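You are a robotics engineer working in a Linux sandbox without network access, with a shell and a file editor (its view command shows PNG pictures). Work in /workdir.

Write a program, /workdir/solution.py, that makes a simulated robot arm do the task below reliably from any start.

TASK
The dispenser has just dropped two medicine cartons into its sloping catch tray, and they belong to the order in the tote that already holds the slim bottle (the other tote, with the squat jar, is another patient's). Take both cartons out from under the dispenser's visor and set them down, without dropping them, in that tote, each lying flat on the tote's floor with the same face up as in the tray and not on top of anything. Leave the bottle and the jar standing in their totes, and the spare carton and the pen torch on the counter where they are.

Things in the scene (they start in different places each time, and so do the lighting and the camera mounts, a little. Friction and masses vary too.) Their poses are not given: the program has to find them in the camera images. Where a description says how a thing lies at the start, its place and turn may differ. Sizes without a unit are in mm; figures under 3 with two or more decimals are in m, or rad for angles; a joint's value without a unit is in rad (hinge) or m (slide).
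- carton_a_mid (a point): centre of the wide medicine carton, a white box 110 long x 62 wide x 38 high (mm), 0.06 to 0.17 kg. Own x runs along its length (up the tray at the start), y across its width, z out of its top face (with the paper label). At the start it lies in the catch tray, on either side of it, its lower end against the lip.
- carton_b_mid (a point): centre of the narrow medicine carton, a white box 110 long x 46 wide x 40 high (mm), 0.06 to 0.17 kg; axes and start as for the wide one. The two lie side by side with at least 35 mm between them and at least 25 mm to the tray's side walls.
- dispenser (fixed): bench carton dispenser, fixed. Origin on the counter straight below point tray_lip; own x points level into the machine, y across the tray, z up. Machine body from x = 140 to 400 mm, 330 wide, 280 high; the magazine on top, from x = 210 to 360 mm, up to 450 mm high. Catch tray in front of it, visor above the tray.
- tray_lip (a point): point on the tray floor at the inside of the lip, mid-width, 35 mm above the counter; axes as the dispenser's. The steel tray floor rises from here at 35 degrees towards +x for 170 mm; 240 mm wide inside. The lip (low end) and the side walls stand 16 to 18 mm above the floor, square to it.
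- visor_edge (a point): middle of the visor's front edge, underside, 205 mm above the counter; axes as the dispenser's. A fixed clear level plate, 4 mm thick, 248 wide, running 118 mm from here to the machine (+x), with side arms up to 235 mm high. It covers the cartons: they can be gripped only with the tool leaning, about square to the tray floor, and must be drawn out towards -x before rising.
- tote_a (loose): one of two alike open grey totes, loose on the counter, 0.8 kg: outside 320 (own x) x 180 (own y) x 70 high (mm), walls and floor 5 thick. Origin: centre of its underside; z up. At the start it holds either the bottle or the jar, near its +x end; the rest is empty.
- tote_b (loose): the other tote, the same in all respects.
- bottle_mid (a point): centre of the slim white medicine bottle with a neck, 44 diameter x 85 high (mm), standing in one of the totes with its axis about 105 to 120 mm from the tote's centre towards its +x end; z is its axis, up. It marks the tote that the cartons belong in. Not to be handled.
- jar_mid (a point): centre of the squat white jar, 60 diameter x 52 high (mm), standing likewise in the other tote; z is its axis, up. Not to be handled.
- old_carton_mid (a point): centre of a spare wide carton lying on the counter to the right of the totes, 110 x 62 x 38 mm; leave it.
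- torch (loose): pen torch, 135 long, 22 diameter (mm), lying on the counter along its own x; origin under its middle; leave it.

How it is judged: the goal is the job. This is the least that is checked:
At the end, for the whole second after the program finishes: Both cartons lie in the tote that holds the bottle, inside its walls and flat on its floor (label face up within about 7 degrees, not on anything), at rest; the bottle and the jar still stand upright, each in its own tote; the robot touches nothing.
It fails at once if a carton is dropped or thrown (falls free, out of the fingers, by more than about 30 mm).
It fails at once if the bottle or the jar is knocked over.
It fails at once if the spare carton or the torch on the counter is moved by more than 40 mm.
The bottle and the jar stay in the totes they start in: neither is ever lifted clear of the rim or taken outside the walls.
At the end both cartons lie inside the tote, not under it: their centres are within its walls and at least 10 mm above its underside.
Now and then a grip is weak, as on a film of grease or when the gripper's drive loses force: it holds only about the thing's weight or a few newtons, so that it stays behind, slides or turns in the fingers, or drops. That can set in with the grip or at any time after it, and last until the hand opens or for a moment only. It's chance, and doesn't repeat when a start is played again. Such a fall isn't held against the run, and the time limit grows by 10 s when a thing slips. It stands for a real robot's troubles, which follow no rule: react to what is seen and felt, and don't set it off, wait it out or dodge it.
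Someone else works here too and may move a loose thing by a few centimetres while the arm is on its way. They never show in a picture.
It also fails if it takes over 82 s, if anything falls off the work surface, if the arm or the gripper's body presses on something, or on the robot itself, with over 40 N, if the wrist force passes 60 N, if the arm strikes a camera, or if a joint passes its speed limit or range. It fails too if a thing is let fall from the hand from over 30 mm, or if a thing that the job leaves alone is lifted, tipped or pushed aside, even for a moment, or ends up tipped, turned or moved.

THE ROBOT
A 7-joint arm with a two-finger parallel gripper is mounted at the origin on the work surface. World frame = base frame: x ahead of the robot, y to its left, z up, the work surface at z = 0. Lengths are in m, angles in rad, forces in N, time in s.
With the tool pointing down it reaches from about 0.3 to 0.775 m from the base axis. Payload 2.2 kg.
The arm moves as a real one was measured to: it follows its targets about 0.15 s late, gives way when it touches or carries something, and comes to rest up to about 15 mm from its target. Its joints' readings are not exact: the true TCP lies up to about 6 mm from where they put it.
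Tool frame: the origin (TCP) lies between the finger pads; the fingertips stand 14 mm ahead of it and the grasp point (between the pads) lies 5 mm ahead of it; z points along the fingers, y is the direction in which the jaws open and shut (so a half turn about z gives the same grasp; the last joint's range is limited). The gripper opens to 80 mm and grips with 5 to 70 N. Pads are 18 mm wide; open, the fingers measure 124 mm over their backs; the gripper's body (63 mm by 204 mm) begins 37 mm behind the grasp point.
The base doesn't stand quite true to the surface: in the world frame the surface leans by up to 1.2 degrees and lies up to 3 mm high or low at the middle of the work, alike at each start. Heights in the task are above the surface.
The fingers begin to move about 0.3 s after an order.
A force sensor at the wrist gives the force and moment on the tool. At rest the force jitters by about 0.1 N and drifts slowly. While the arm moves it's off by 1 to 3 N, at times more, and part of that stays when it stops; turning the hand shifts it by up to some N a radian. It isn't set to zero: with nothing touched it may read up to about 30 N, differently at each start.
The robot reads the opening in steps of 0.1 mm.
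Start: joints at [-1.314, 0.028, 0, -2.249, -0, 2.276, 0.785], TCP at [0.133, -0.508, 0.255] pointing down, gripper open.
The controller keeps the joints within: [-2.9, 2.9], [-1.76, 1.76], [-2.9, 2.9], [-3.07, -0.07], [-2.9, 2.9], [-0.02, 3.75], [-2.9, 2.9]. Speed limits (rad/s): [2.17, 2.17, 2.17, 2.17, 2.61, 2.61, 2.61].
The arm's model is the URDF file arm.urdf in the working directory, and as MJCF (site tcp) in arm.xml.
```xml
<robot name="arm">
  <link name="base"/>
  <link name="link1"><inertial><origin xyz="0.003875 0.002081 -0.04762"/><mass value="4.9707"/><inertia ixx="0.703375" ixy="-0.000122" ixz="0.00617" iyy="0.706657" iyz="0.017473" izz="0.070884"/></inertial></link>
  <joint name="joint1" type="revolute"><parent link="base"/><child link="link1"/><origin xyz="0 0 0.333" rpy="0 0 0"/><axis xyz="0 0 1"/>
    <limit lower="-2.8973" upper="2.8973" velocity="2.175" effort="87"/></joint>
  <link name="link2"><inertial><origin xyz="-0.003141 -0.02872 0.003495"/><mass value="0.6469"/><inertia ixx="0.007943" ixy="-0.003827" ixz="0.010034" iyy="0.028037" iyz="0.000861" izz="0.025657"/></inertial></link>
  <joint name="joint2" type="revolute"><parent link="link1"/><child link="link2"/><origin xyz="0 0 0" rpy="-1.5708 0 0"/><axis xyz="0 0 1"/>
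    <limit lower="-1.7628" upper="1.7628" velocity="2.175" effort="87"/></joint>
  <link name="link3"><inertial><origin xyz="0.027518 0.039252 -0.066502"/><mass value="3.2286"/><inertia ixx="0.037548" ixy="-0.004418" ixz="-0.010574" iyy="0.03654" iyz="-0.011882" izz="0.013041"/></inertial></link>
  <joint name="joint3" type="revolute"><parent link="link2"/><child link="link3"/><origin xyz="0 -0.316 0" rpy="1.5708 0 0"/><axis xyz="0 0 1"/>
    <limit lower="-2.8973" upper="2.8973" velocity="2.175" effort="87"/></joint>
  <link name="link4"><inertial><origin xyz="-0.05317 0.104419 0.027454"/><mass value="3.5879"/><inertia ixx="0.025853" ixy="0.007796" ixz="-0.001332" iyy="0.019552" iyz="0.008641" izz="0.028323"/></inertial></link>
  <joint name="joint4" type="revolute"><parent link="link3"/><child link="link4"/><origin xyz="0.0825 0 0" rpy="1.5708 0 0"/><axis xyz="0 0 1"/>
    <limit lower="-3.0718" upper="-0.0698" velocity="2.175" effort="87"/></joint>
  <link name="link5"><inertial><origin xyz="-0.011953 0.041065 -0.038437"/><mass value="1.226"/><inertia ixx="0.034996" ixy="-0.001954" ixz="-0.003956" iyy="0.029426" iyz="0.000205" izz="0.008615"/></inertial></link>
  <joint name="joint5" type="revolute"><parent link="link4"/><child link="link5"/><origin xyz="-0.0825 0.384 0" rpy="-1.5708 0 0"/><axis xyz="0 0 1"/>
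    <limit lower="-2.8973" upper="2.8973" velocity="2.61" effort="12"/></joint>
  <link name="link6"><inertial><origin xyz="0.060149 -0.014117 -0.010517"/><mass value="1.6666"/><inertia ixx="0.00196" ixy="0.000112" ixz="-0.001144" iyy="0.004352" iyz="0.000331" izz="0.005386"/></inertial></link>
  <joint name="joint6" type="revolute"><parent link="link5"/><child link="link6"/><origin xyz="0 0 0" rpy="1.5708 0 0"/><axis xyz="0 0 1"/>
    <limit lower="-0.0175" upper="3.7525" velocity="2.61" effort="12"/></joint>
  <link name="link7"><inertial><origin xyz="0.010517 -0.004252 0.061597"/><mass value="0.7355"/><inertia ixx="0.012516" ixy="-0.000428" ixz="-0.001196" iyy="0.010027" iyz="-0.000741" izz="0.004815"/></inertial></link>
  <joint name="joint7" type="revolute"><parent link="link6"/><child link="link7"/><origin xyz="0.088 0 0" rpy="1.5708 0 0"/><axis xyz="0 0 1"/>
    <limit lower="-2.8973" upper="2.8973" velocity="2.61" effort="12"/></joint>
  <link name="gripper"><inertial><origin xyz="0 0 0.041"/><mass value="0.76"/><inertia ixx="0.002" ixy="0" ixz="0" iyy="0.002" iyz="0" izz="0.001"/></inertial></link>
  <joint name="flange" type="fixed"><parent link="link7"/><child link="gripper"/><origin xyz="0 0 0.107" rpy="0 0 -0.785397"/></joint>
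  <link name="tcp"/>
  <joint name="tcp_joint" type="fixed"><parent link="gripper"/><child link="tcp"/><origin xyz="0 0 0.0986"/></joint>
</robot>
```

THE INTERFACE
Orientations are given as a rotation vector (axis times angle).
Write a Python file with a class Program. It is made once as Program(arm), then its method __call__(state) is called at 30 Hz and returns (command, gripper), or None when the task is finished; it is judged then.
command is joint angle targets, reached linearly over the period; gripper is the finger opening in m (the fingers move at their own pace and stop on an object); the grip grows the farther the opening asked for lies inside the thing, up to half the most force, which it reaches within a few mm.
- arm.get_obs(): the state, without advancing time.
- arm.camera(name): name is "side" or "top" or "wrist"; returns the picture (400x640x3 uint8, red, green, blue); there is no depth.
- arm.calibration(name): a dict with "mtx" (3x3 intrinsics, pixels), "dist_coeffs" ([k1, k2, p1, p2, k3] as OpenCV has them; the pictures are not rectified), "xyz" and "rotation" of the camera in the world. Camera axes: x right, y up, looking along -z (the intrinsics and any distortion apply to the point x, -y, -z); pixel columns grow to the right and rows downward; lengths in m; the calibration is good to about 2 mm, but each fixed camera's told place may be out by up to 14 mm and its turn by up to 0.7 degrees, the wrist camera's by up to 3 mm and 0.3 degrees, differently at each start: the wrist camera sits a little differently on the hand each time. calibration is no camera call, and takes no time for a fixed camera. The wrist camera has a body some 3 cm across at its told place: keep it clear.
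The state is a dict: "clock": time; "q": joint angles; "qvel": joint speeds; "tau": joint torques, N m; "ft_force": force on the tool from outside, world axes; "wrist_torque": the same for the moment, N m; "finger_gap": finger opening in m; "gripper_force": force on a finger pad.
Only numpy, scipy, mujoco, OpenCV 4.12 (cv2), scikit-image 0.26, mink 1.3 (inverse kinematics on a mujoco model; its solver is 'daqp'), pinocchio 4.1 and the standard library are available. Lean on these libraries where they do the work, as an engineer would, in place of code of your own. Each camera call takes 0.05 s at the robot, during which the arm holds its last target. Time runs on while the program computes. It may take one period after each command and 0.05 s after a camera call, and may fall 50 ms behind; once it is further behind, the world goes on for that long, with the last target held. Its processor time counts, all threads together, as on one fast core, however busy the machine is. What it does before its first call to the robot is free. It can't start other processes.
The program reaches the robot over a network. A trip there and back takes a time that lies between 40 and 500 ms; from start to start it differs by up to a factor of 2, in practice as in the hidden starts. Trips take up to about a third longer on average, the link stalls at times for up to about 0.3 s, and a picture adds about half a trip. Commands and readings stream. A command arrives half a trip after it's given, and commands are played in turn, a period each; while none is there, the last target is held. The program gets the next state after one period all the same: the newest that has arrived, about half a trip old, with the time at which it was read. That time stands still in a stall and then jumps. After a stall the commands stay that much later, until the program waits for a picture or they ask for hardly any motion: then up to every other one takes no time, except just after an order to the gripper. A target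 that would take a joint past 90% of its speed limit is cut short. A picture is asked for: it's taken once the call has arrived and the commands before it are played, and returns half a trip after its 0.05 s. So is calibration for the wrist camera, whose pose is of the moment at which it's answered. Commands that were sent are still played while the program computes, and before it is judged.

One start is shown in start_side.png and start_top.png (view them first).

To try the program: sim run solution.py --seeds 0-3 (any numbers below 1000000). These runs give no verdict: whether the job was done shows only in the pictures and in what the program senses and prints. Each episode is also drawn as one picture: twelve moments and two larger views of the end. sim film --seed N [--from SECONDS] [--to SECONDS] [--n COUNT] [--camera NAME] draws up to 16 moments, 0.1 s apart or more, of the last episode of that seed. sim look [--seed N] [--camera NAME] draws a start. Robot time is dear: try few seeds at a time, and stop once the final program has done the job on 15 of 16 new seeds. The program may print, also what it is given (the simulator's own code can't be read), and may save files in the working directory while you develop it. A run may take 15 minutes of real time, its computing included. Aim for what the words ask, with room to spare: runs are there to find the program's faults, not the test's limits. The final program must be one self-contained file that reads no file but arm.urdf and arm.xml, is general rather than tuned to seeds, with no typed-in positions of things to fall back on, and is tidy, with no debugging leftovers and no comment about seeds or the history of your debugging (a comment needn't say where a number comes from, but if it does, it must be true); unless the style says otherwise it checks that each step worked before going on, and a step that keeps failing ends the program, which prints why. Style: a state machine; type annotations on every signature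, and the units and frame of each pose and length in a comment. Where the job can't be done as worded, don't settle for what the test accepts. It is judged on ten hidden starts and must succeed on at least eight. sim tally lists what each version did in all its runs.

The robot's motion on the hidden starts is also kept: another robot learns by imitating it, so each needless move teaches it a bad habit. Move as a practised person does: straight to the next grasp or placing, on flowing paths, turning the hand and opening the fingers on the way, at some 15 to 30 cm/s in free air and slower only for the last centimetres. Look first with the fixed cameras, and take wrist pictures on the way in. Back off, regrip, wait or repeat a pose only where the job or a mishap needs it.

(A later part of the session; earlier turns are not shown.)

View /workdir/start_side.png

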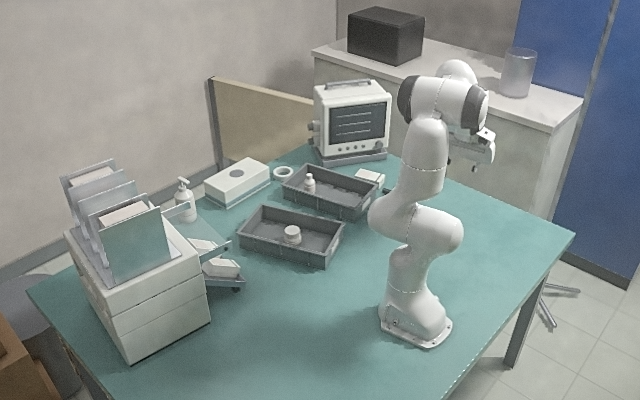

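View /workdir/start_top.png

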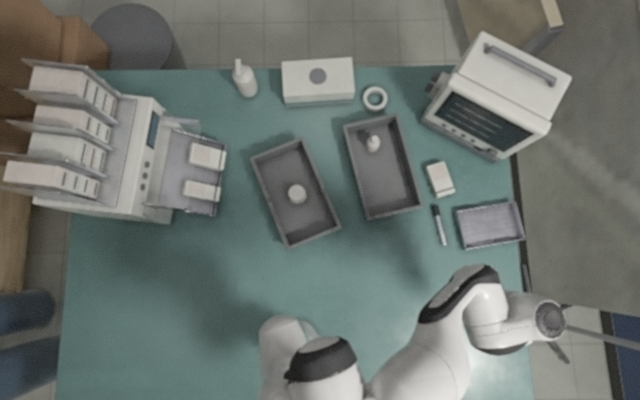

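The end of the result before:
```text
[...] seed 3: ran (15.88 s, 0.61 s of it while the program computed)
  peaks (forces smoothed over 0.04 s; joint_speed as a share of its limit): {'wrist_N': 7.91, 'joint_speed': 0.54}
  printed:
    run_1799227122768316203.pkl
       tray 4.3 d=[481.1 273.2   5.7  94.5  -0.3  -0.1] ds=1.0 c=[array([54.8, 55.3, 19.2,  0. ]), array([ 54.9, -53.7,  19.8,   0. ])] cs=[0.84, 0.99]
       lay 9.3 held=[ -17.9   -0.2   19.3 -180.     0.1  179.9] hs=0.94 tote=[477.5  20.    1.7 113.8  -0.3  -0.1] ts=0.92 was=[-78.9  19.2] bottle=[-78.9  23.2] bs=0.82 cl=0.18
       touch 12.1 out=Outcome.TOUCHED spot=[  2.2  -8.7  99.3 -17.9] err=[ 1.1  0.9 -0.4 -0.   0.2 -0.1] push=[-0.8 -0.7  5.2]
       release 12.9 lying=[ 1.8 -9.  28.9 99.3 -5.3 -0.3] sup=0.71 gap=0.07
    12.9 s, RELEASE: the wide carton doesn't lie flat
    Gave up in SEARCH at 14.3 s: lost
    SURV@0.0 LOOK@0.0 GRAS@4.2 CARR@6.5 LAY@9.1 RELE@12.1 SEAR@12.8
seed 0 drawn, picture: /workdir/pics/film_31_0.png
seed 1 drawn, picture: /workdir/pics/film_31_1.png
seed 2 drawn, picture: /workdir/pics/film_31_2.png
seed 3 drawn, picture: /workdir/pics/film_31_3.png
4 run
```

```bash
cd /workdir; python3 - <<'E'
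s=open('src/a_base.py').read()
s=s.replace("\n\nTRAY_SLOPE","\nLABEL_X, LABEL_MARGIN = -0.0028, 0.007  # the label's edge nearer the stripe; its inset from the sides\n\nTRAY_SLOPE");open('src/a_base.py','w').write(s)
s=open('src/b_vision.py').read()
s=s.replace('''    along: Array  # (n, 3) unit directions, same frame''','''    along: Array  # (n, 3) m, same frame: the stretch of edge that each point stands for''')
s=s.replace('''        length = np.linalg.norm(step)
        count = max(1, round(length / spacing))
        rows += [(start + step * (i + 0.5) / count, step / length, cue)''','''        count = max(1, round(np.linalg.norm(step) / spacing))
        rows += [(start + step * (i + 0.5) / count, step / count, cue)''')
s=s.replace('''-> tuple[Array, Array]:
    """The edge points' pixels and right-hand unit normals, for one pose or a stack of poses."""
    pixels = view.project(transform(frames, edges.point))
    ahead = view.project(transform(frames, edges.point + 1e-3 * edges.along)) - pixels
    ahead /= np.linalg.norm(ahead, axis=-1, keepdims=True) + 1e-9
    return pixels, np.stack([-ahead[..., 1], ahead[..., 0]], -1)''','''-> tuple[Array, Array, Array]:
    """The edge points' pixels, right-hand unit normals and lengths (pixels), for one pose or a stack."""
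    pixels = view.project(transform(frames, edges.point))
    ahead = view.project(transform(frames, edges.point + edges.along)) - pixels
    lengths = np.linalg.norm(ahead, axis=-1) + 1e-9
    return pixels, np.stack([-ahead[..., 1] / lengths, ahead[..., 0] / lengths], -1), lengths''')
s=s.replace("pixels, normals = in_picture(view, edges, frames)","pixels, normals, _ = in_picture(view, edges, frames)").replace("pixels, normals = in_picture(view, edges, guess","pixels, normals, lengths = in_picture(view, edges, guess").replace("pixels, normals = in_picture(view, edges, fit.pose)","pixels, normals, _ = in_picture(view, edges, fit.pose)")
s=s.replace("float((found * (2 - 0.5 * left_over) - seen).sum())","float((found * (1.3 - 0.4 * left_over + 0.7 * np.tanh(strength / 0.08)) - seen) @ lengths[0])")
s=s.replace("# edge points found less those missed; hidden ones count for nothing","# pixels of edge found, less those missed; hidden ones count for nothing").replace("1000 * clash","1e4 * clash")
s=s.replace('''(STRIPE_X[1], -y, z), Cue.DARKER)]
''','''(STRIPE_X[1], -y, z), Cue.DARKER)]
        segments.append(((LABEL_X, LABEL_MARGIN - y, z), (LABEL_X, y - LABEL_MARGIN, z), Cue.EITHER))
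''')
s=s.replace('''        options.append(promising_fits(view, carton_edges(size), candidates, 3,
                                      (0.004, 0.004, 0.0003, 0.003, 0.003, 0.05), 5))
''','''        options.append([fit_carton(view, size, fit.pose, spread, (3, 2))
                        for fit in promising_fits(view, carton_edges(size), candidates, 3, spread, 6)])
''').replace('''    options = []
''','''    spread = (0.004, 0.004, 0.0003, 0.003, 0.003, 0.05)
    options = []
''')
s=s.replace('''    return best_of(fit_pose(view, carton_edges(size, view.eye(start)), start, spread, (10, 8, 5, 3, 2))
                   for start in starts)''','''    return best_of(fit_carton(view, size, start, spread, (10, 8, 5, 3, 2)) for start in starts)''')
s=s.replace('''def find_cartons_in_tray''','''def fit_carton(view: View, size: Array, guess: Array, spread: Sequence[float], reaches: Sequence[int]) -> Fit:
    return fit_pose(view, carton_edges(size, view.eye(guess)), guess, spread, reaches)


def find_cartons_in_tray''')
open('src/b_vision.py','w').write(s)
s=open('src/e_prog.py').read()
s=s.replace('''        view = View(image, self.wrist_calibration, self.tool @ self.mount)
        for finger in finger_bodies(self.state["finger_gap"]):
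            view.hide(transform(self.tool, finger))
        return view
''','''        return View(image, self.wrist_calibration, self.tool @ self.mount)

    def hide_fingers(self, view: View) -> View:
        for finger in finger_bodies(self.state["finger_gap"]):
            view.hide(transform(self.tool, finger))
        return view
''')
s=s.replace("        view = self.wrist_view()\n        dispenser","        view = self.hide_fingers(self.wrist_view())\n        dispenser").replace("        view.hide(transform(held.pose","        self.hide_fingers(view).hide(transform(held.pose")
open('src/e_prog.py','w').write(s)
s=open('dev/t_lay.py').read()
s=s.replace("h=find_held_carton(v,","h=find_held_carton(View(p[2],p[5]['cal'],v.camera),").replace("exp=c['in_hand']","exp=inv(tool_on_carton(c['size'],0 if c['in_hand'][0,3]>-.012 else -.018))")
open('dev/t_lay.py','w').write(s)
E
cat > dev/t_tray.py <<'E'
from lib import *
import time
o=[]
for f in runs()[int(sys.argv[1]):]:
    L=load(f)
    for p in [l for l in L if l[0]=='pic' and l[4]=='LOOK_IN_TRAY']:
        v,tool=wview(p);t0=time.process_time();g=find_tray(v,p[5]['disp']);D=g.pose;sz=[c['size'] for c in p[5]['cartons'] if c['spot'] is None]
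        F=find_cartons_in_tray(v,D,sz);print(f[-10:-4],round(g.support,2),*[(p6(inv(D@TRAY)@h.pose)[:4],round(h.support,2),round(h.evidence)) for h in F],round(time.process_time()-t0,2));im=big(p[2],1.5);draw(im,v,TRAY_EDGES,D,f=1.5)
        for s_,h in zip(sz,F):draw(im,v,carton_edges(s_,v.eye(h.pose)),h.pose,(255,0,0),1.5)
        o.append((min(h.support for h in F),im[130:530,150:810]))
cv2.imwrite('pics/z2.png',tile([i for _,i in sorted(o,key=lambda x:x[0])[:6]],3))
E
export OMP_NUM_THREADS=1; python3 dev/t_lay.py 0 | cut -c1-70; python3 dev/t_tray.py 0
```

View /workdir/pics/z2.png

```text
/workdir/data/run_1799226975326628864.pkl
LAY [  -0.5   -0.1   19.5 -179.5    1.   179.9] 0.81 1057.64 [488.7 -1
RELEASE [  -0.3   -0.2   22.3 -179.7    4.6  179.8] 0.85 1138.71 
/workdir/data/run_1799226975328114195.pkl
LAY [ -19.9   -0.4   22.7 -179.6    0.8  179.5] 0.89 1122.09 [477.5  2
LAY [ -20.8   -0.3   22.2 -179.9    3.5  179.8] 0.84 944.16 [476.5  19
LAY [ -21.3   -0.2   21.8 -180.     5.1  179.7] 0.89 1054.97 [477.1  1
LAY [ -21.9   -0.1   21.5  180.     6.6 -180. ] 0.89 1076.37 [477.2  1
/workdir/data/run_1799226975362831270.pkl
LAY [  -1.7   -0.2   24.   179.8    0.6 -179.7] 0.84 1109.53 [420.6  7
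LAY [  -2.3   -0.1   24.   179.8    2.3 -179.5] 0.89 1214.09 [420.8  7
/workdir/data/run_1799226975425225685.pkl
LAY [   0.1    0.1   20.  -179.5    0.1  179.7] 0.86 1116.42 [ 467.5 -
RELEASE [   0.     0.3   20.4 -179.5    1.3 -179.7] 0.94 1455.5 
/workdir/data/run_1799227122768316203.pkl
LAY [-18.   -0.2  19.6 180.   -0.  179.9] 0.98 1402.77 [477.5  20.    
RELEASE [-20.   -0.1  16.1 179.7   5.7 179.8] 0.71 844.82 
/workdir/data/run_1799227122797845484.pkl
LAY [ -0.1   0.1  20.5 179.9   0.5 179.9] 0.89 1237.96 [ 467.5 -222.8 
/workdir/data/run_1799227122802531787.pkl
LAY [   0.3   -0.2   20.2  180.     0.3 -179.8] 0.88 1196.9 [420.8  74
RELEASE [   0.2    0.1   21.5  179.9   -0.5 -179.9] 0.9 1287.27 
LAY [  -1.     0.1   18.8 -179.7   -0.1 -179.7] 0.94 1116.68 [421.5  7
RELEASE [  -0.7   -0.1   18.  -179.5   -0.3 -179.7] 0.89 1011.66 
/workdir/data/run_1799227122804050588.pkl
LAY [   0.6   -0.1   17.3 -179.6    0.9 -179.9] 0.85 1228.57 [488.4 -1
RELEASE [   0.5    0.1   17.5 -179.8    0.6 -179.6] 0.94 1465.95 
LAY [  -0.8    0.1   17.6  179.8    1.2 -179.4] 0.85 954.63 [488.9 -14
RELEASE [  -0.6    0.    18.5  179.9    0.3 -179.6] 0.95 1212.14 
628864 0.99 (array([54.7, 60.3, 19.4,  0.3]), 0.96, 968) (array([ 55. , -59.8,  20. ,   0. ]), 0.95, 848) 0.16
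114195 1.0 (array([54.8, 55.5, 19.2, -0.1]), 0.89, 812) (array([ 55. , -54. ,  19.7,  -0.3]), 0.94, 730) 0.16
831270 0.98 (array([ 54.8, -55.7,  19. ,  -0.1]), 0.86, 821) (array([55. , 62.7, 19.5,  0.1]), 0.86, 639) 0.16
225685 0.99 (array([54.4, 55.6, 19.1,  0.9]), 0.82, 599) (array([ 54.9, -55.3,  20. ,   0. ]), 0.92, 768) 0.15
316203 1.0 (array([54.9, 55.6, 19.2, -0.1]), 0.89, 824) (array([ 55. , -54. ,  19.7,  -0.1]), 0.93, 705) 0.15
845484 0.99 (array([54.6, 57.1, 19. ,  0. ]), 0.89, 768) (array([ 54.9, -55.2,  20. ,   0.1]), 0.93, 780) 0.16
531787 0.98 (array([ 54.8, -55.8,  18.9,   0. ]), 0.88, 827) (array([55. , 62.7, 19.5,  0.1]), 0.86, 636) 0.15
531787 1.0 (array([55. , 61.5, 19.7,  0.4]), 0.97, 710) 0.09
050588 0.99 (array([54.7, 60.1, 19.4,  0.4]), 0.94, 923) (array([ 54.9, -60.1,  20. ,   0.1]), 0.96, 853) 0.15
050588 0.96 (array([ 54.9, -59.7,  20.2,  -0.4]), 0.96, 859) 0.09
```

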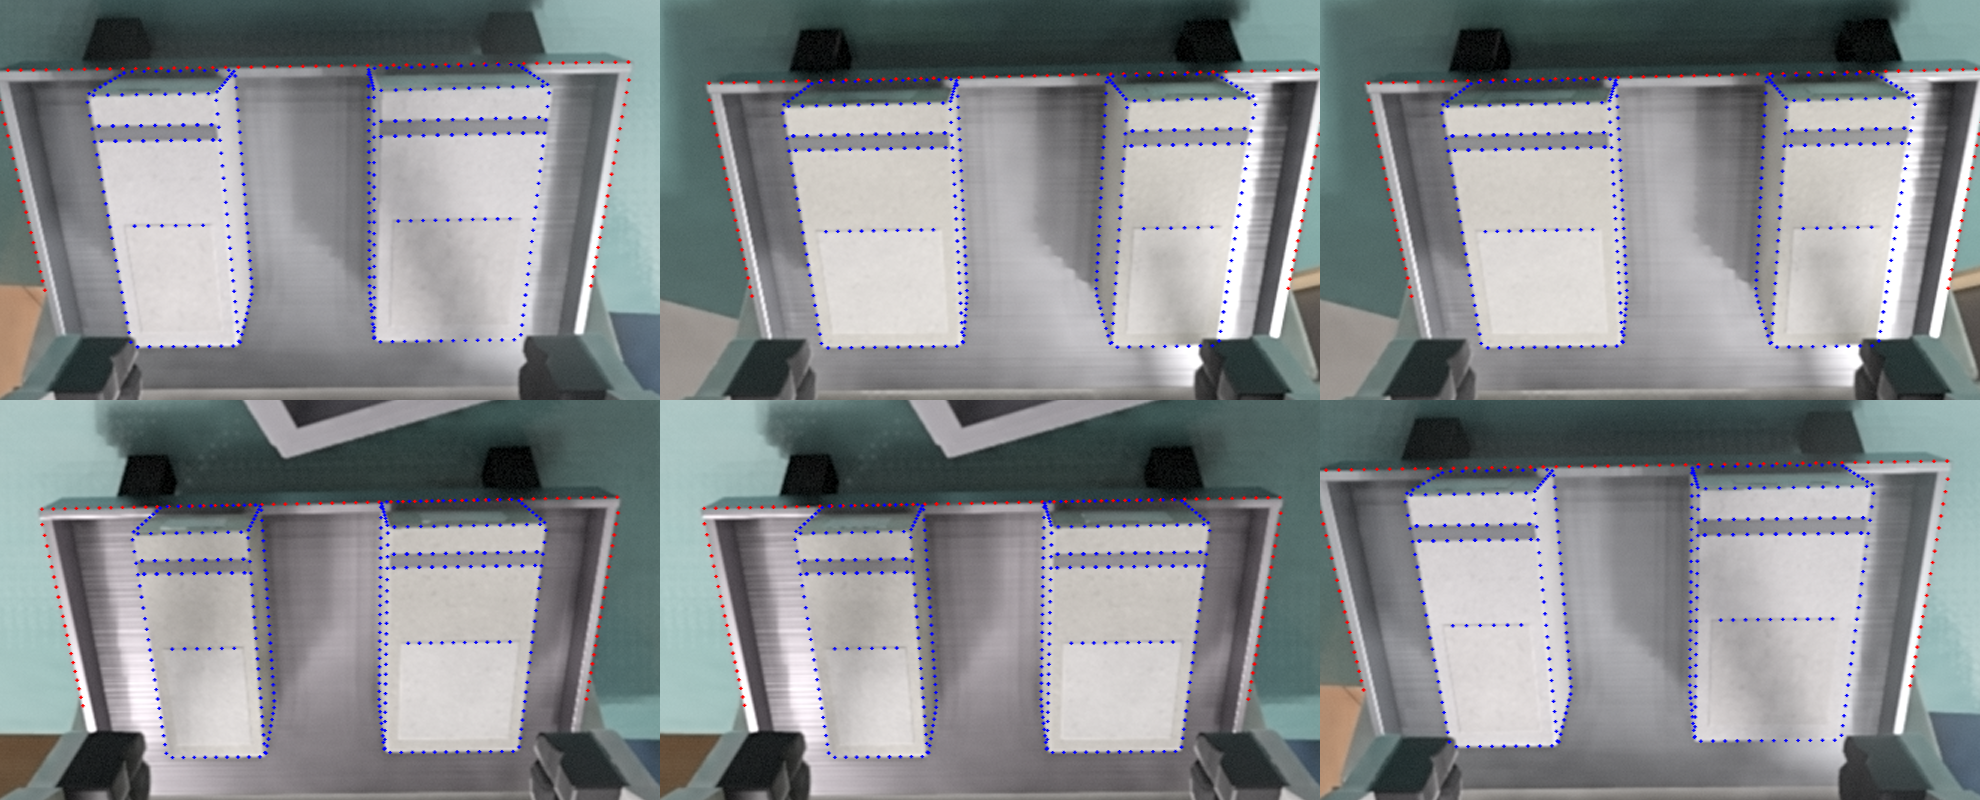

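```bash
cd /workdir; export OMP_NUM_THREADS=1; python3 dev/t_lay.py 4 >/dev/null
```

View /workdir/pics/z.png

View /workdir/pics/film_31_0.png

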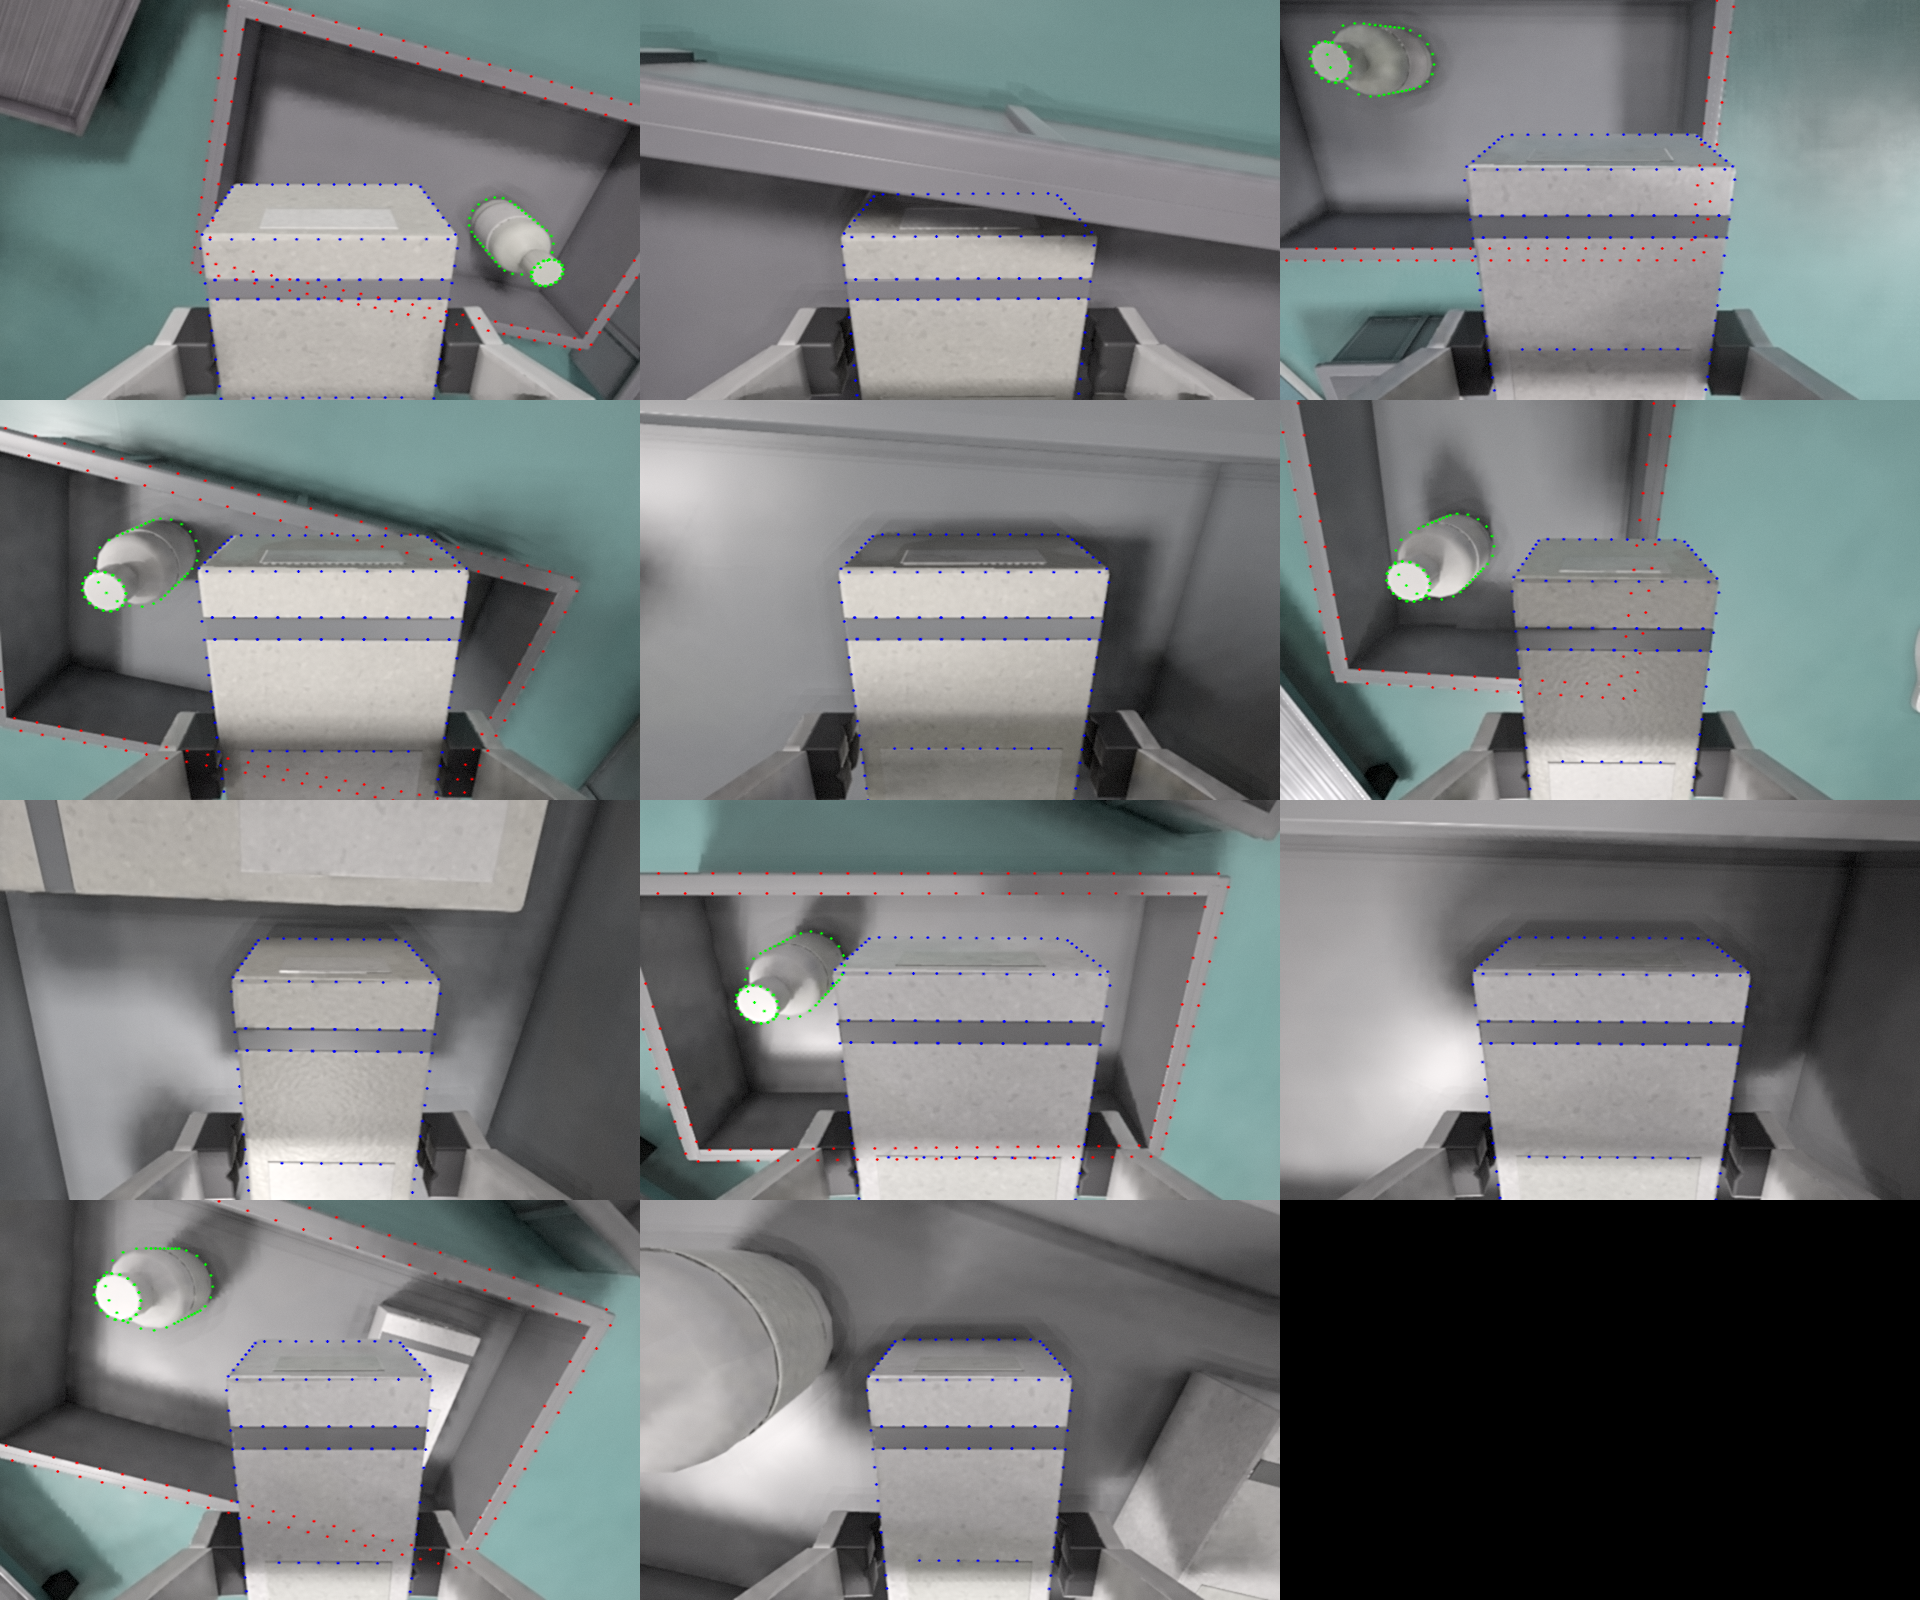

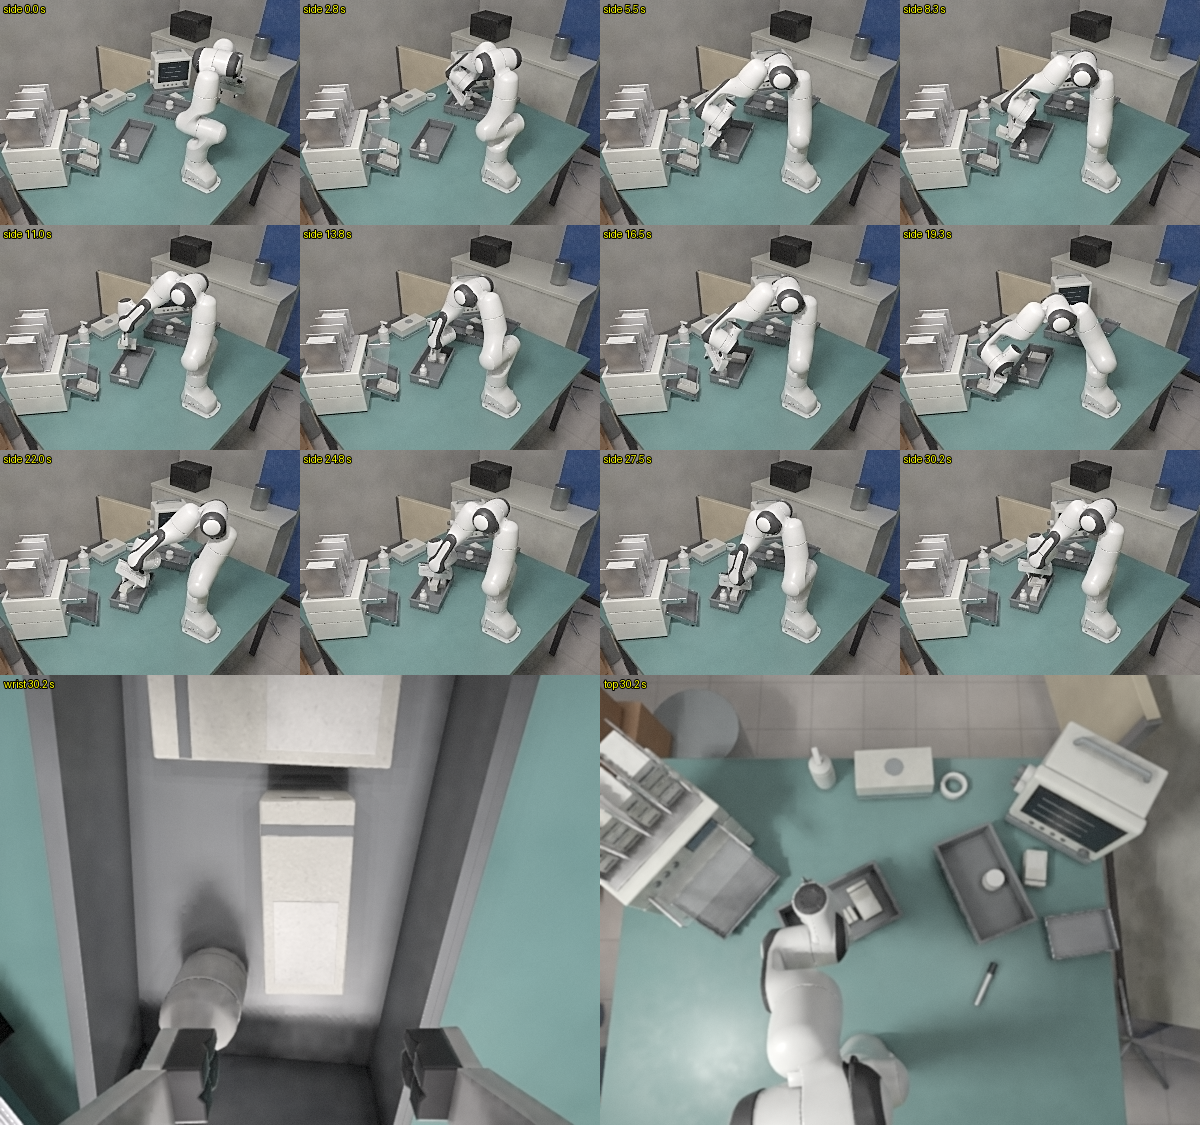

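```bash
cd /workdir; python3 - <<'E'
s=open('src/b_vision.py').read()
s=s.replace('''    def sees(self''','''    def look_into(self, tote: Array) -> None:
        """Ignore all that isn't seen through a tote's opening."""
        height, width = self.open.shape
        pixels = np.stack(grid(np.arange(2.0, height, 4), np.arange(2.0, width, 4))[::-1], 1)
        rays = np.c_[cv2.undistortPoints(pixels[:, None], self.matrix, self.distortion)[:, 0], np.ones(len(pixels))]
        rays, eye = rays @ (inv(tote) @ self.camera)[:3, :3].T, self.eye(tote)
        at_rim = eye[:2] + rays[:, :2] * (eye[2] - TOTE_HEIGHT) / np.maximum(-rays[:, 2:], 1e-3)
        inside = (np.abs(at_rim) < TOTE_INSIDE - 0.002).all(1).reshape(height // 4, -1)
        self.open &= cv2.resize(inside.astype(np.uint8), (width, height), interpolation=cv2.INTER_NEAREST)

    def sees(self''')
open('src/b_vision.py','w').write(s)
s=open('src/e_prog.py').read()
s=s.replace('''        fit = find_held_carton(self.wrist_view(), self.tool, carton.size, expected)
''','''        view = self.wrist_view()
        view.look_into(self.tote)
        fit = find_held_carton(view, self.tool, carton.size, expected)
''')
a=s.index("        spot = carton.goal =");b=s.index('        self.note("touch"')
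s=s[:a]+'''        # The hand must stay upright over the rim. A carton that has turned a little in the fingers
        # meets the floor with one end, and is pressed level about the pads.
        turned = tilt_of(carton.in_hand @ INTO_TRAY)
        grip = pose(transform(inv(carton.in_hand), (0, 0, PAD_CENTRE)) + (0, 0, PAD_CENTRE), (0, np.pi, 0))
        spot = carton.goal = self.best_spot([grip[0, 3]], self.q[6])
        tool = self.lying_at(spot) @ grip
        early = (half[0] + abs(grip[0, 3])) * np.sin(turned)  # m above its place at which it first touches

        def limit() -> float:
            height = self.tool[2, 3] - tool[2, 3]
            if height > early + 0.012:
                return 0.7 * BUMP_FORCE
            return PRESS_FORCE if turned > FLAT and height > 0.002 else TOUCH_FORCE

        outcome = yield from self.move(
            Waypoint(raised(tool, HOVER_HEIGHT - tool[2, 3]), 0.2, upright_posture(tool)),
            Waypoint(raised(tool, early + 0.012), 0.10), Waypoint(raised(tool, -0.008), TOUCH_SPEED), limit=limit)
'''+s[b:]
open('src/e_prog.py','w').write(s)
s=open('src/a_base.py').read()
s=s.replace("FINGER_HALF_WIDTH =","PAD_CENTRE = 0.007  # along the tool's z: the middle of the part of a pad that is on a carton\nFINGER_HALF_WIDTH =");open('src/a_base.py','w').write(s)
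E
python3 -c "import sys;sys.path.insert(0,'dev');import lib"; sim run dev/rec.py --seeds 3-10 | grep -v drawn
```

```text
seed 3: ran (13.57 s, 0.88 s of it while the program computed)
  peaks (forces smoothed over 0.04 s; joint_speed as a share of its limit): {'wrist_N': 2.51, 'joint_speed': 0.54}
  printed:
    /workdir/solution.py:1011: RuntimeWarning: Mean of empty slice.
      + np.maximum(1 - rim[:, sides].mean(1) / 0.45, 0) + 2 * np.maximum(1 - rim[:, ~sides].mean(1) / 0.25, 0))
    numpy/_core/_methods.py:136: RuntimeWarning: invalid value encountered in divide
      ret = um.true_divide(
    run_1799227229721260591.pkl
       tray 4.3 d=[481.1 273.3   5.7  94.6  -0.3  -0.1] ds=1.0 c=[array([54.9, 55.6, 19.1, -0.2]), array([ 55.1, -54. ,  19.7,  -0. ])] cs=[0.89, 0.95]
    9.9 s, LAY: can't see the tote
    10.6 s, LAY: can't see the tote
    11.4 s, LAY: can't see the tote
    Gave up in LAY at 12.2 s: can't see the tote (failure 4 of this step)
    SURV@0.0 LOOK@0.0 GRAS@4.2 CARR@6.6 LAY@12.1
seed 4: ran (14.22 s, 0.88 s of it while the program computed)
  peaks (forces smoothed over 0.04 s; joint_speed as a share of its limit): {'wrist_N': 2.4, 'joint_speed': 0.29}
  printed:
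    /workdir/solution.py:1011: RuntimeWarning: Mean of empty slice.
      + np.maximum(1 - rim[:, sides].mean(1) / 0.45, 0) + 2 * np.maximum(1 - rim[:, ~sides].mean(1) / 0.25, 0))
    numpy/_core/_methods.py:136: RuntimeWarning: invalid value encountered in divide
      ret = um.true_divide(
    run_1799227229550457879.pkl
       tray 5.0 d=[522.8 297.5   6.3  79.4  -0.2   0. ] ds=0.98 c=[array([ 54.7, -51.8,  18.8,  -0.2]), array([55. , 55.7, 19.7, -0.3])] cs=[0.97, 0.95]
    10.5 s, LAY: can't see the tote
    11.3 s, LAY: can't see the tote
    12.0 s, LAY: can't see the tote
    Gave up in LAY at 12.8 s: can't see the tote (failure 4 of this step)
    SURV@0.0 LOOK@0.0 GRAS@4.7 CARR@7.4 LAY@12.7
seed 5: ran (28.01 s, 1.08 s of it while the program computed)
  peaks (forces smoothed over 0.04 s; joint_speed as a share of its limit): {'wrist_N': 4.41, 'joint_speed': 0.55}
  printed:
    /workdir/solution.py:1011: RuntimeWarning: Mean of empty slice.
      + np.maximum(1 - rim[:, sides].mean(1) / 0.45, 0) + 2 * np.maximum(1 - rim[:, ~sides].mean(1) / 0.25, 0))
    numpy/_core/_methods.py:136: RuntimeWarning: invalid value encountered in divide
      ret = um.true_divide(
    run_1799227229806496402.pkl
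       tray 4.4 d=[455.2 253.6   5.3  42.1  -0.3   0.1] ds=1.0 c=[array([55.2, 55. , 18.6,  0.2]), array([ 55. , -62.9,  19.6,   0.2])] cs=[0.89, 0.93]
       lay 10.3 held=[   2.    -0.1   21.7 -179.9   -3.3  179.8] hs=0.88 tote=[540.4 -94.4  -0.2   4.    0.1   0.1] ts=0.67 was=[-25.9 -12.4] bottle=[-30.9  33.7] bs=0.17 cl=0.0
       touch 13.7 out=Outcome.TOUCHED spot=[ 76.2  -0.4 179.9   1.2] err=[ 0.6 -0.5 -2.3  0.   0.1  0.2] push=[-0.1 -0.5  4.2]
       release 14.5 lying=[ 78.6  -0.   24.8 179.7   1.   -0.6] sup=0.89 gap=0.07
       tray 17.7 d=[455.2 253.3   5.3  42.2  -0.5   0. ] ds=1.0 c=[array([ 55. , -62.4,  20. ,  -0.2])] cs=[0.95]
    24.4 s, LAY: can't see the tote
    25.1 s, LAY: can't see the tote
    25.9 s, LAY: can't see the tote
    Gave up in LAY at 26.6 s: can't see the tote (failure 4 of this step)
    SURV@0.0 LOOK@0.0 GRAS@4.2 CARR@6.7 LAY@10.2 RELE@13.7 LOOK@14.4 GRAS@17.5 CARR@19.7 LAY@26.5
seed 6: ran (13.39 s, 0.82 s of it while the program computed)
  peaks (forces smoothed over 0.04 s; joint_speed as a share of its limit): {'wrist_N': 2.99, 'joint_speed': 0.34}
  printed:
    /workdir/solution.py:1011: RuntimeWarning: Mean of empty slice.
      + np.maximum(1 - rim[:, sides].mean(1) / 0.45, 0) + 2 * np.maximum(1 - rim[:, ~sides].mean(1) / 0.25, 0))
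    numpy/_core/_methods.py:136: RuntimeWarning: invalid value encountered in divide
      ret = um.true_divide(
    run_1799227229822238943.pkl
       tray 4.5 d=[527.8 213.6   5.3  72.   -0.2  -0.1] ds=1.0 c=[array([54.9, 58.6, 18.8, -0.2]), array([ 54.8, -54.4,  19.6,   0.1])] cs=[0.96, 0.95]
    9.7 s, LAY: can't see the tote
    10.5 s, LAY: can't see the tote
    11.2 s, LAY: can't see the tote
    Gave up in LAY at 12.0 s: can't see the tote (failure 4 of this step)
    SURV@0.0 LOOK@0.0 GRAS@4.2 CARR@6.7 LAY@11.9
seed 7: ran (14.77 s, 0.84 s of it while the program computed)
  peaks (forces smoothed over 0.04 s; joint_speed as a share of its limit): {'wrist_N': 2.83, 'joint_speed': 0.32}
  printed:
    /workdir/solution.py:1011: RuntimeWarning: Mean of empty slice.
      + np.maximum(1 - rim[:, sides].mean(1) / 0.45, 0) + 2 * np.maximum(1 - rim[:, ~sides].mean(1) / 0.25, 0))
    numpy/_core/_methods.py:136: RuntimeWarning: invalid value encountered in divide
      ret = um.true_divide(
    run_1799227243828809432.pkl
       tray 4.4 d=[423.  260.8   5.7  63.1  -0.2  -0.1] ds=1.0 c=[array([ 55. , -54. ,  19. ,  -0.3]), array([55. , 61. , 20.1, -0.2])] cs=[0.93, 0.92]
    11.0 s, LAY: can't see the tote
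    11.9 s, LAY: can't see the tote
    12.6 s, LAY: can't see the tote
    Gave up in LAY at 13.4 s: can't see the tote (failure 4 of this step)
    SURV@0.0 LOOK@0.0 GRAS@4.2 CARR@6.7 LAY@13.2
seed 8: ran (14.85 s, 0.82 s of it while the program computed)
  peaks (forces smoothed over 0.04 s; joint_speed as a share of its limit): {'wrist_N': 3.11, 'joint_speed': 0.52}
  printed:
    /workdir/solution.py:1011: RuntimeWarning: Mean of empty slice.
      + np.maximum(1 - rim[:, sides].mean(1) / 0.45, 0) + 2 * np.maximum(1 - rim[:, ~sides].mean(1) / 0.25, 0))
    numpy/_core/_methods.py:136: RuntimeWarning: invalid value encountered in divide
      ret = um.true_divide(
    run_1799227244097976804.pkl
       tray 4.9 d=[446.3 311.5   5.8  66.6  -0.2   0.1] ds=0.97 c=[array([ 55.1, -62.6,  18.5,  -0.1]), array([55.2, 54.8, 19.9,  0.2])] cs=[0.89, 0.91]
    10.8 s, LAY: can't see the tote
    11.7 s, LAY: can't see the tote
    12.7 s, LAY: can't see the tote
    Gave up in LAY at 13.4 s: can't see the tote (failure 4 of this step)
    SURV@0.0 LOOK@0.0 GRAS@4.6 CARR@7.2 LAY@13.3
seed 9: ran (14.67 s, 0.85 s of it while the program computed)
  peaks (forces smoothed over 0.04 s; joint_speed as a share of its limit): {'wrist_N': 1.91, 'joint_speed': 0.29}
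  printed:
    /workdir/solution.py:1011: RuntimeWarning: Mean of empty slice.
      + np.maximum(1 - rim[:, sides].mean(1) / 0.45, 0) + 2 * np.maximum(1 - rim[:, ~sides].mean(1) / 0.25, 0))
    numpy/_core/_methods.py:136: RuntimeWarning: invalid value encountered in divide
      ret = um.true_divide(
    run_1799227244117517908.pkl
       tray 4.3 d=[529.4 203.4   4.6  59.   -0.2   0. ] ds=0.99 c=[array([ 54.8, -62.9,  18.8,   0.1]), array([54.7, 62.7, 20. , -0.2])] cs=[0.92, 0.84]
    10.9 s, LAY: can't see the tote
    11.7 s, LAY: can't see the tote
    12.5 s, LAY: can't see the tote
    Gave up in LAY at 13.2 s: can't see the tote (failure 4 of this step)
    SURV@0.0 LOOK@0.0 GRAS@4.2 CARR@6.6 LAY@13.1
seed 10: ran (14.67 s, 0.87 s of it while the program computed)
  peaks (forces smoothed over 0.04 s; joint_speed as a share of its limit): {'wrist_N': 2.34, 'joint_speed': 0.3}
  printed:
    /workdir/solution.py:1011: RuntimeWarning: Mean of empty slice.
      + np.maximum(1 - rim[:, sides].mean(1) / 0.45, 0) + 2 * np.maximum(1 - rim[:, ~sides].mean(1) / 0.25, 0))
    numpy/_core/_methods.py:136: RuntimeWarning: invalid value encountered in divide
      ret = um.true_divide(
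    run_1799227257645601274.pkl
       tray 4.6 d=[511.3 277.4   5.6  59.4  -0.2   0.1] ds=1.0 c=[array([ 54.9, -57.6,  18.8,   0.1]), array([55.1, 52.3, 19.7,  0. ])] cs=[0.96, 0.87]
    10.9 s, LAY: can't see the tote
    11.7 s, LAY: can't see the tote
    12.4 s, LAY: can't see the tote
    Gave up in LAY at 13.3 s: can't see the tote (failure 4 of this step)
    SURV@0.0 LOOK@0.0 GRAS@4.4 CARR@7.1 LAY@13.0
8 run
```

```bash
cd /workdir; python3 - <<'E'
s=open('src/e_prog.py').read()
s=s.replace("sides = np.abs(TOTE_EDGES.along[:, 0]) > 0.5","sides = TOTE_EDGES.along[:, 0] != 0")
s=s.replace('''        return tools[(way + 0.5 * unseen + 10 * barred).argmin()]''','''        for tried in self.poor_viewpoints:
            barred |= np.linalg.norm(points - tried, axis=1) < 0.07
        thoroughness = 2.0 if self.poor_viewpoints else 0.6  # m of detour that a full view is worth
        return tools[(way + thoroughness * unseen + 10 * barred).argmin()]''')
s=s.replace('''        self.state: State = arm''','''        self.poor_viewpoints: list[Array] = []  # m, world: TCP positions from which the tote wasn't made out
        self.state: State = arm''')
s=s.replace('''        if tote.support < 0.6:
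            return self.retry("can't see the tote", Step.CARRY)
        self.tote = tote.pose
        bottle, clarity = find_vessel(view, self.tote, BOTTLE_SHAPE, 5, self.bottle)
''','''        bottle, clarity = find_vessel(view, tote.pose, BOTTLE_SHAPE, 5, self.bottle)
''').replace("tote=p6(self.tote), ts","tote=p6(tote.pose), ts").replace("bottle=p6(inv(self.tote) @ bottle.pose)","bottle=p6(inv(tote.pose) @ bottle.pose)")
s=s.replace('''        if bottle.support > 0.5 and clarity > 0.06:
            self.bottle = (inv(self.tote) @ bottle.pose)[:2, 3]
''','''        if tote.support < 0.65 or bottle.support < 0.45 or clarity < 0.04:
            self.poor_viewpoints.append(self.tool[:3, 3])
            return self.retry("can't make out the tote and the bottle", Step.CARRY)
        self.tote, self.bottle, self.poor_viewpoints = tote.pose, (inv(tote.pose) @ bottle.pose)[:2, 3], []
''')
open('src/e_prog.py','w').write(s)
E
python3 -c "import sys;sys.path.insert(0,'dev');import lib"; sim run dev/rec.py --seeds 3-6 | grep -v drawn
```

```text
seed 3: ran (26.33 s, 0.92 s of it while the program computed)
  peaks (forces smoothed over 0.04 s; joint_speed as a share of its limit): {'wrist_N': 7.84, 'joint_speed': 0.54}
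  printed:
    run_1799227288969729149.pkl
       tray 4.3 d=[481.1 273.3   5.7  94.6  -0.3  -0.1] ds=1.0 c=[array([54.9, 55.6, 19.1, -0.2]), array([ 55.1, -54. ,  19.7,  -0. ])] cs=[0.89, 0.95]
       lay 9.3 held=[-17.9  -0.1  20.3 179.9  -0.7 179.9] hs=0.96 tote=[477.5  20.    1.7 113.8  -0.2  -0.1] ts=0.92 was=[-78.8  19.3] bottle=[-79.   23.2] bs=0.82 cl=0.18
       touch 12.0 out=Outcome.TOUCHED spot=[  1.4  -8.1  99.3 -18.1] err=[ 0.9  0.8  0.4  0.   0.1 -0. ] push=[-0.5 -0.4  4.2]
       release 12.9 lying=[ 0.3 -8.5 26.  99.7 -3.1 -0.3] sup=0.85 gap=0.07
       tray 15.6 d=[481.3 273.5   5.5  94.5  -0.6  -0.3] ds=1.0 c=[array([ 54.9, -53.9,  19.8,  -0.3])] cs=[0.91]
       lay 20.2 held=[  0.6  -0.2  18.8 179.8  -0.7 179.8] hs=0.9 tote=[482.1  20.8   6.6 113.9  -0.2  -0. ] ts=0.71 was=[-79.   23.2] bottle=[-73.9  24.4] bs=0.79 cl=0.17
       touch 22.9 out=Outcome.ARRIVED spot=[90.2  3.1 90.   0.5] err=[1.2 0.6 5.  0.  0.2 0. ] push=[-0.2 -0.3  2.5]
       release 23.7 lying=[89.7  2.2 20.2 90.  -0.  -0.5] sup=0.87 gap=0.05
    Both cartons lie in the bottle's tote after 25.0 s.
    SURV@0.0 LOOK@0.0 GRAS@4.2 CARR@6.6 LAY@9.2 RELE@12.0 LOOK@12.7 GRAS@15.4 CARR@17.7 LAY@20.1 RELE@22.9 LEAV@23.6 DONE@25.0
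seed 4: ran (26.78 s, 0.92 s of it while the program computed)
  peaks (forces smoothed over 0.04 s; joint_speed as a share of its limit): {'wrist_N': 6.71, 'joint_speed': 0.54}
  printed:
    run_1799227288931691662.pkl
       tray 5.0 d=[522.7 297.5   6.2  79.4  -0.2  -0. ] ds=0.98 c=[array([ 54.8, -51.9,  18.8,  -0.2]), array([55.1, 55.6, 19.7, -0.3])] cs=[0.98, 0.95]
       lay 10.0 held=[   0.4   -0.    19.9 -180.    -0.3  179.6] hs=0.84 tote=[566.4  48.2   4.4 114.   -0.5  -0.1] ts=0.98 was=[-113.4  -16.5] bottle=[-112.8  -13.9] bs=0.81 cl=0.16
       touch 13.0 out=Outcome.TOUCHED spot=[-17.    1.8   0.6   0.3] err=[ 0.6 -1.   2.7  0.1 -0.1  0.2] push=[-1.   0.2  5.1]
       release 13.8 lying=[-18.    0.2  21.5   0.5   0.7  -0.4] sup=0.95 gap=0.07
       tray 16.1 d=[522.7 298.4   6.2  79.3  -0.4  -0.1] ds=0.97 c=[array([55.1, 55.3, 19.7,  0.3])] cs=[0.95]
       lay 21.0 held=[   0.3   -0.1   19.3 -179.8   -0.2  179.9] hs=1.0 tote=[568.3  48.6   2.9 114.3  -0.1   0.1] ts=0.9 was=[-112.8  -13.9] bottle=[-113.1  -12.9] bs=0.86 cl=0.22
       touch 23.4 out=Outcome.TOUCHED spot=[92.5  0.1 90.1  0.3] err=[1.1 0.1 0.5 0.2 0.2 0. ] push=[-0.9 -0.1  5.3]
       release 24.2 lying=[92.3 -1.9 25.  89.6 -0.1 -0.6] sup=0.92 gap=0.05
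    Both cartons lie in the bottle's tote after 25.4 s.
    SURV@0.0 LOOK@0.0 GRAS@4.7 CARR@7.3 LAY@9.8 RELE@13.0 LOOK@13.6 GRAS@15.9 CARR@18.2 LAY@20.8 RELE@23.4 LEAV@24.0 DONE@25.4
seed 5: ran (29.82 s, 0.88 s of it while the program computed)
  peaks (forces smoothed over 0.04 s; joint_speed as a share of its limit): {'wrist_N': 7.41, 'joint_speed': 0.55}
  printed:
    run_1799227288931552252.pkl
       tray 4.4 d=[455.  253.6   5.3  42.   -0.2   0.1] ds=1.0 c=[array([55.1, 54.8, 18.6,  0.3]), array([ 55. , -63. ,  19.6,   0.3])] cs=[0.93, 0.92]
       lay 10.2 held=[  -1.1    0.1   19.  -179.7   -0.  -179.5] hs=0.94 tote=[544.5 -87.5   6.5   4.1  -0.1  -0.2] ts=0.9 was=[-25.9 -12.4] bottle=[-31.5 -16.3] bs=0.83 cl=0.14
       touch 13.7 out=Outcome.ARRIVED spot=[ 73.5  -0.3 179.9  -1.1] err=[ 0.9  0.5  5.  -0.1  0.1 -0.1] push=[-0.5 -0.2  2.7]
       release 14.4 lying=[ 74.8  -1.   18.1 179.9   0.8  -0.2] sup=0.9 gap=0.07
       tray 17.6 d=[455.3 253.2   5.1  42.2  -0.4   0.1] ds=1.0 c=[array([ 55.1, -62.6,  19.8,   0.2])] cs=[0.84]
       lay 23.9 held=[ -19.1   -0.    19.8 -180.    -0.8 -179.7] hs=0.96 tote=[541.5 -92.1   1.7   4.2   0.   -0. ] ts=1.0 was=[-31.5 -16.3] bottle=[-29.2 -14.1] bs=0.88 cl=0.18
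       touch 26.4 out=Outcome.TOUCHED spot=[-93.9  15.2 277.3 -19.3] err=[ 0.2  0.8  1.2  0.   0.1 -0. ] push=[-0.9  0.4  7.2]
       release 27.2 lying=[-92.1  15.7  23.5 -82.8   1.1   0.3] sup=0.94 gap=0.05
    Both cartons lie in the bottle's tote after 28.5 s.
    SURV@0.0 LOOK@0.0 GRAS@4.3 CARR@6.7 LAY@10.1 RELE@13.7 LOOK@14.3 GRAS@17.4 CARR@19.7 LAY@23.8 RELE@26.4 LEAV@27.1 DONE@28.5
seed 6: ran (26.62 s, 0.82 s of it while the program computed)
  peaks (forces smoothed over 0.04 s; joint_speed as a share of its limit): {'wrist_N': 5.77, 'joint_speed': 0.54}
  printed:
    run_1799227288960826243.pkl
       tray 4.5 d=[527.8 213.6   5.3  72.   -0.2  -0.1] ds=1.0 c=[array([54.9, 58.6, 18.8, -0.2]), array([ 54.8, -54.4,  19.6,   0.1])] cs=[0.96, 0.95]
       lay 9.2 held=[ -17.7    0.3   19.   179.8    0.2 -180. ] hs=0.9 tote=[526.9  16.5   3.5 168.6  -0.1   0.1] ts=1.0 was=[-44.4 -11.9] bottle=[-40.8  -8.8] bs=0.74 cl=0.11
       touch 11.8 out=Outcome.TOUCHED spot=[ 25.2  20.4 265.7 -17.6] err=[ 0.1 -1.5  2.3 -0.  -0.1  0.2] push=[-0.7  0.3  5.6]
       release 12.7 lying=[ 23.6  20.7  21.2 -94.    0.7  -0.2] sup=0.97 gap=0.07
       tray 15.2 d=[527.8 212.7   5.1  72.   -0.2  -0.1] ds=1.0 c=[array([ 54.8, -53.9,  19.8,  -0.1])] cs=[0.9]
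       lay 20.9 held=[  -0.1   -0.1   19.3  180.    -0.1 -179.9] hs=0.93 tote=[527.   17.2   3.4 169.   -0.3   0.1] ts=0.75 was=[-40.8  -8.8] bottle=[-41.5  -8.2] bs=0.79 cl=0.1
       touch 23.2 out=Outcome.TOUCHED spot=[100.7 -10.2  90.   -0.1] err=[-0.   1.   2.2  0.4  0.  -0. ] push=[-1.2 -1.9  4.8]
       release 24.0 lying=[ 98.4 -10.6  22.4  89.7   1.3   0.2] sup=0.96 gap=0.05
    Both cartons lie in the bottle's tote after 25.3 s.
    SURV@0.0 LOOK@0.0 GRAS@4.2 CARR@6.7 LAY@9.1 RELE@11.8 LOOK@12.5 GRAS@14.9 CARR@17.3 LAY@20.6 RELE@23.2 LEAV@23.8 DONE@25.3
4 run
```

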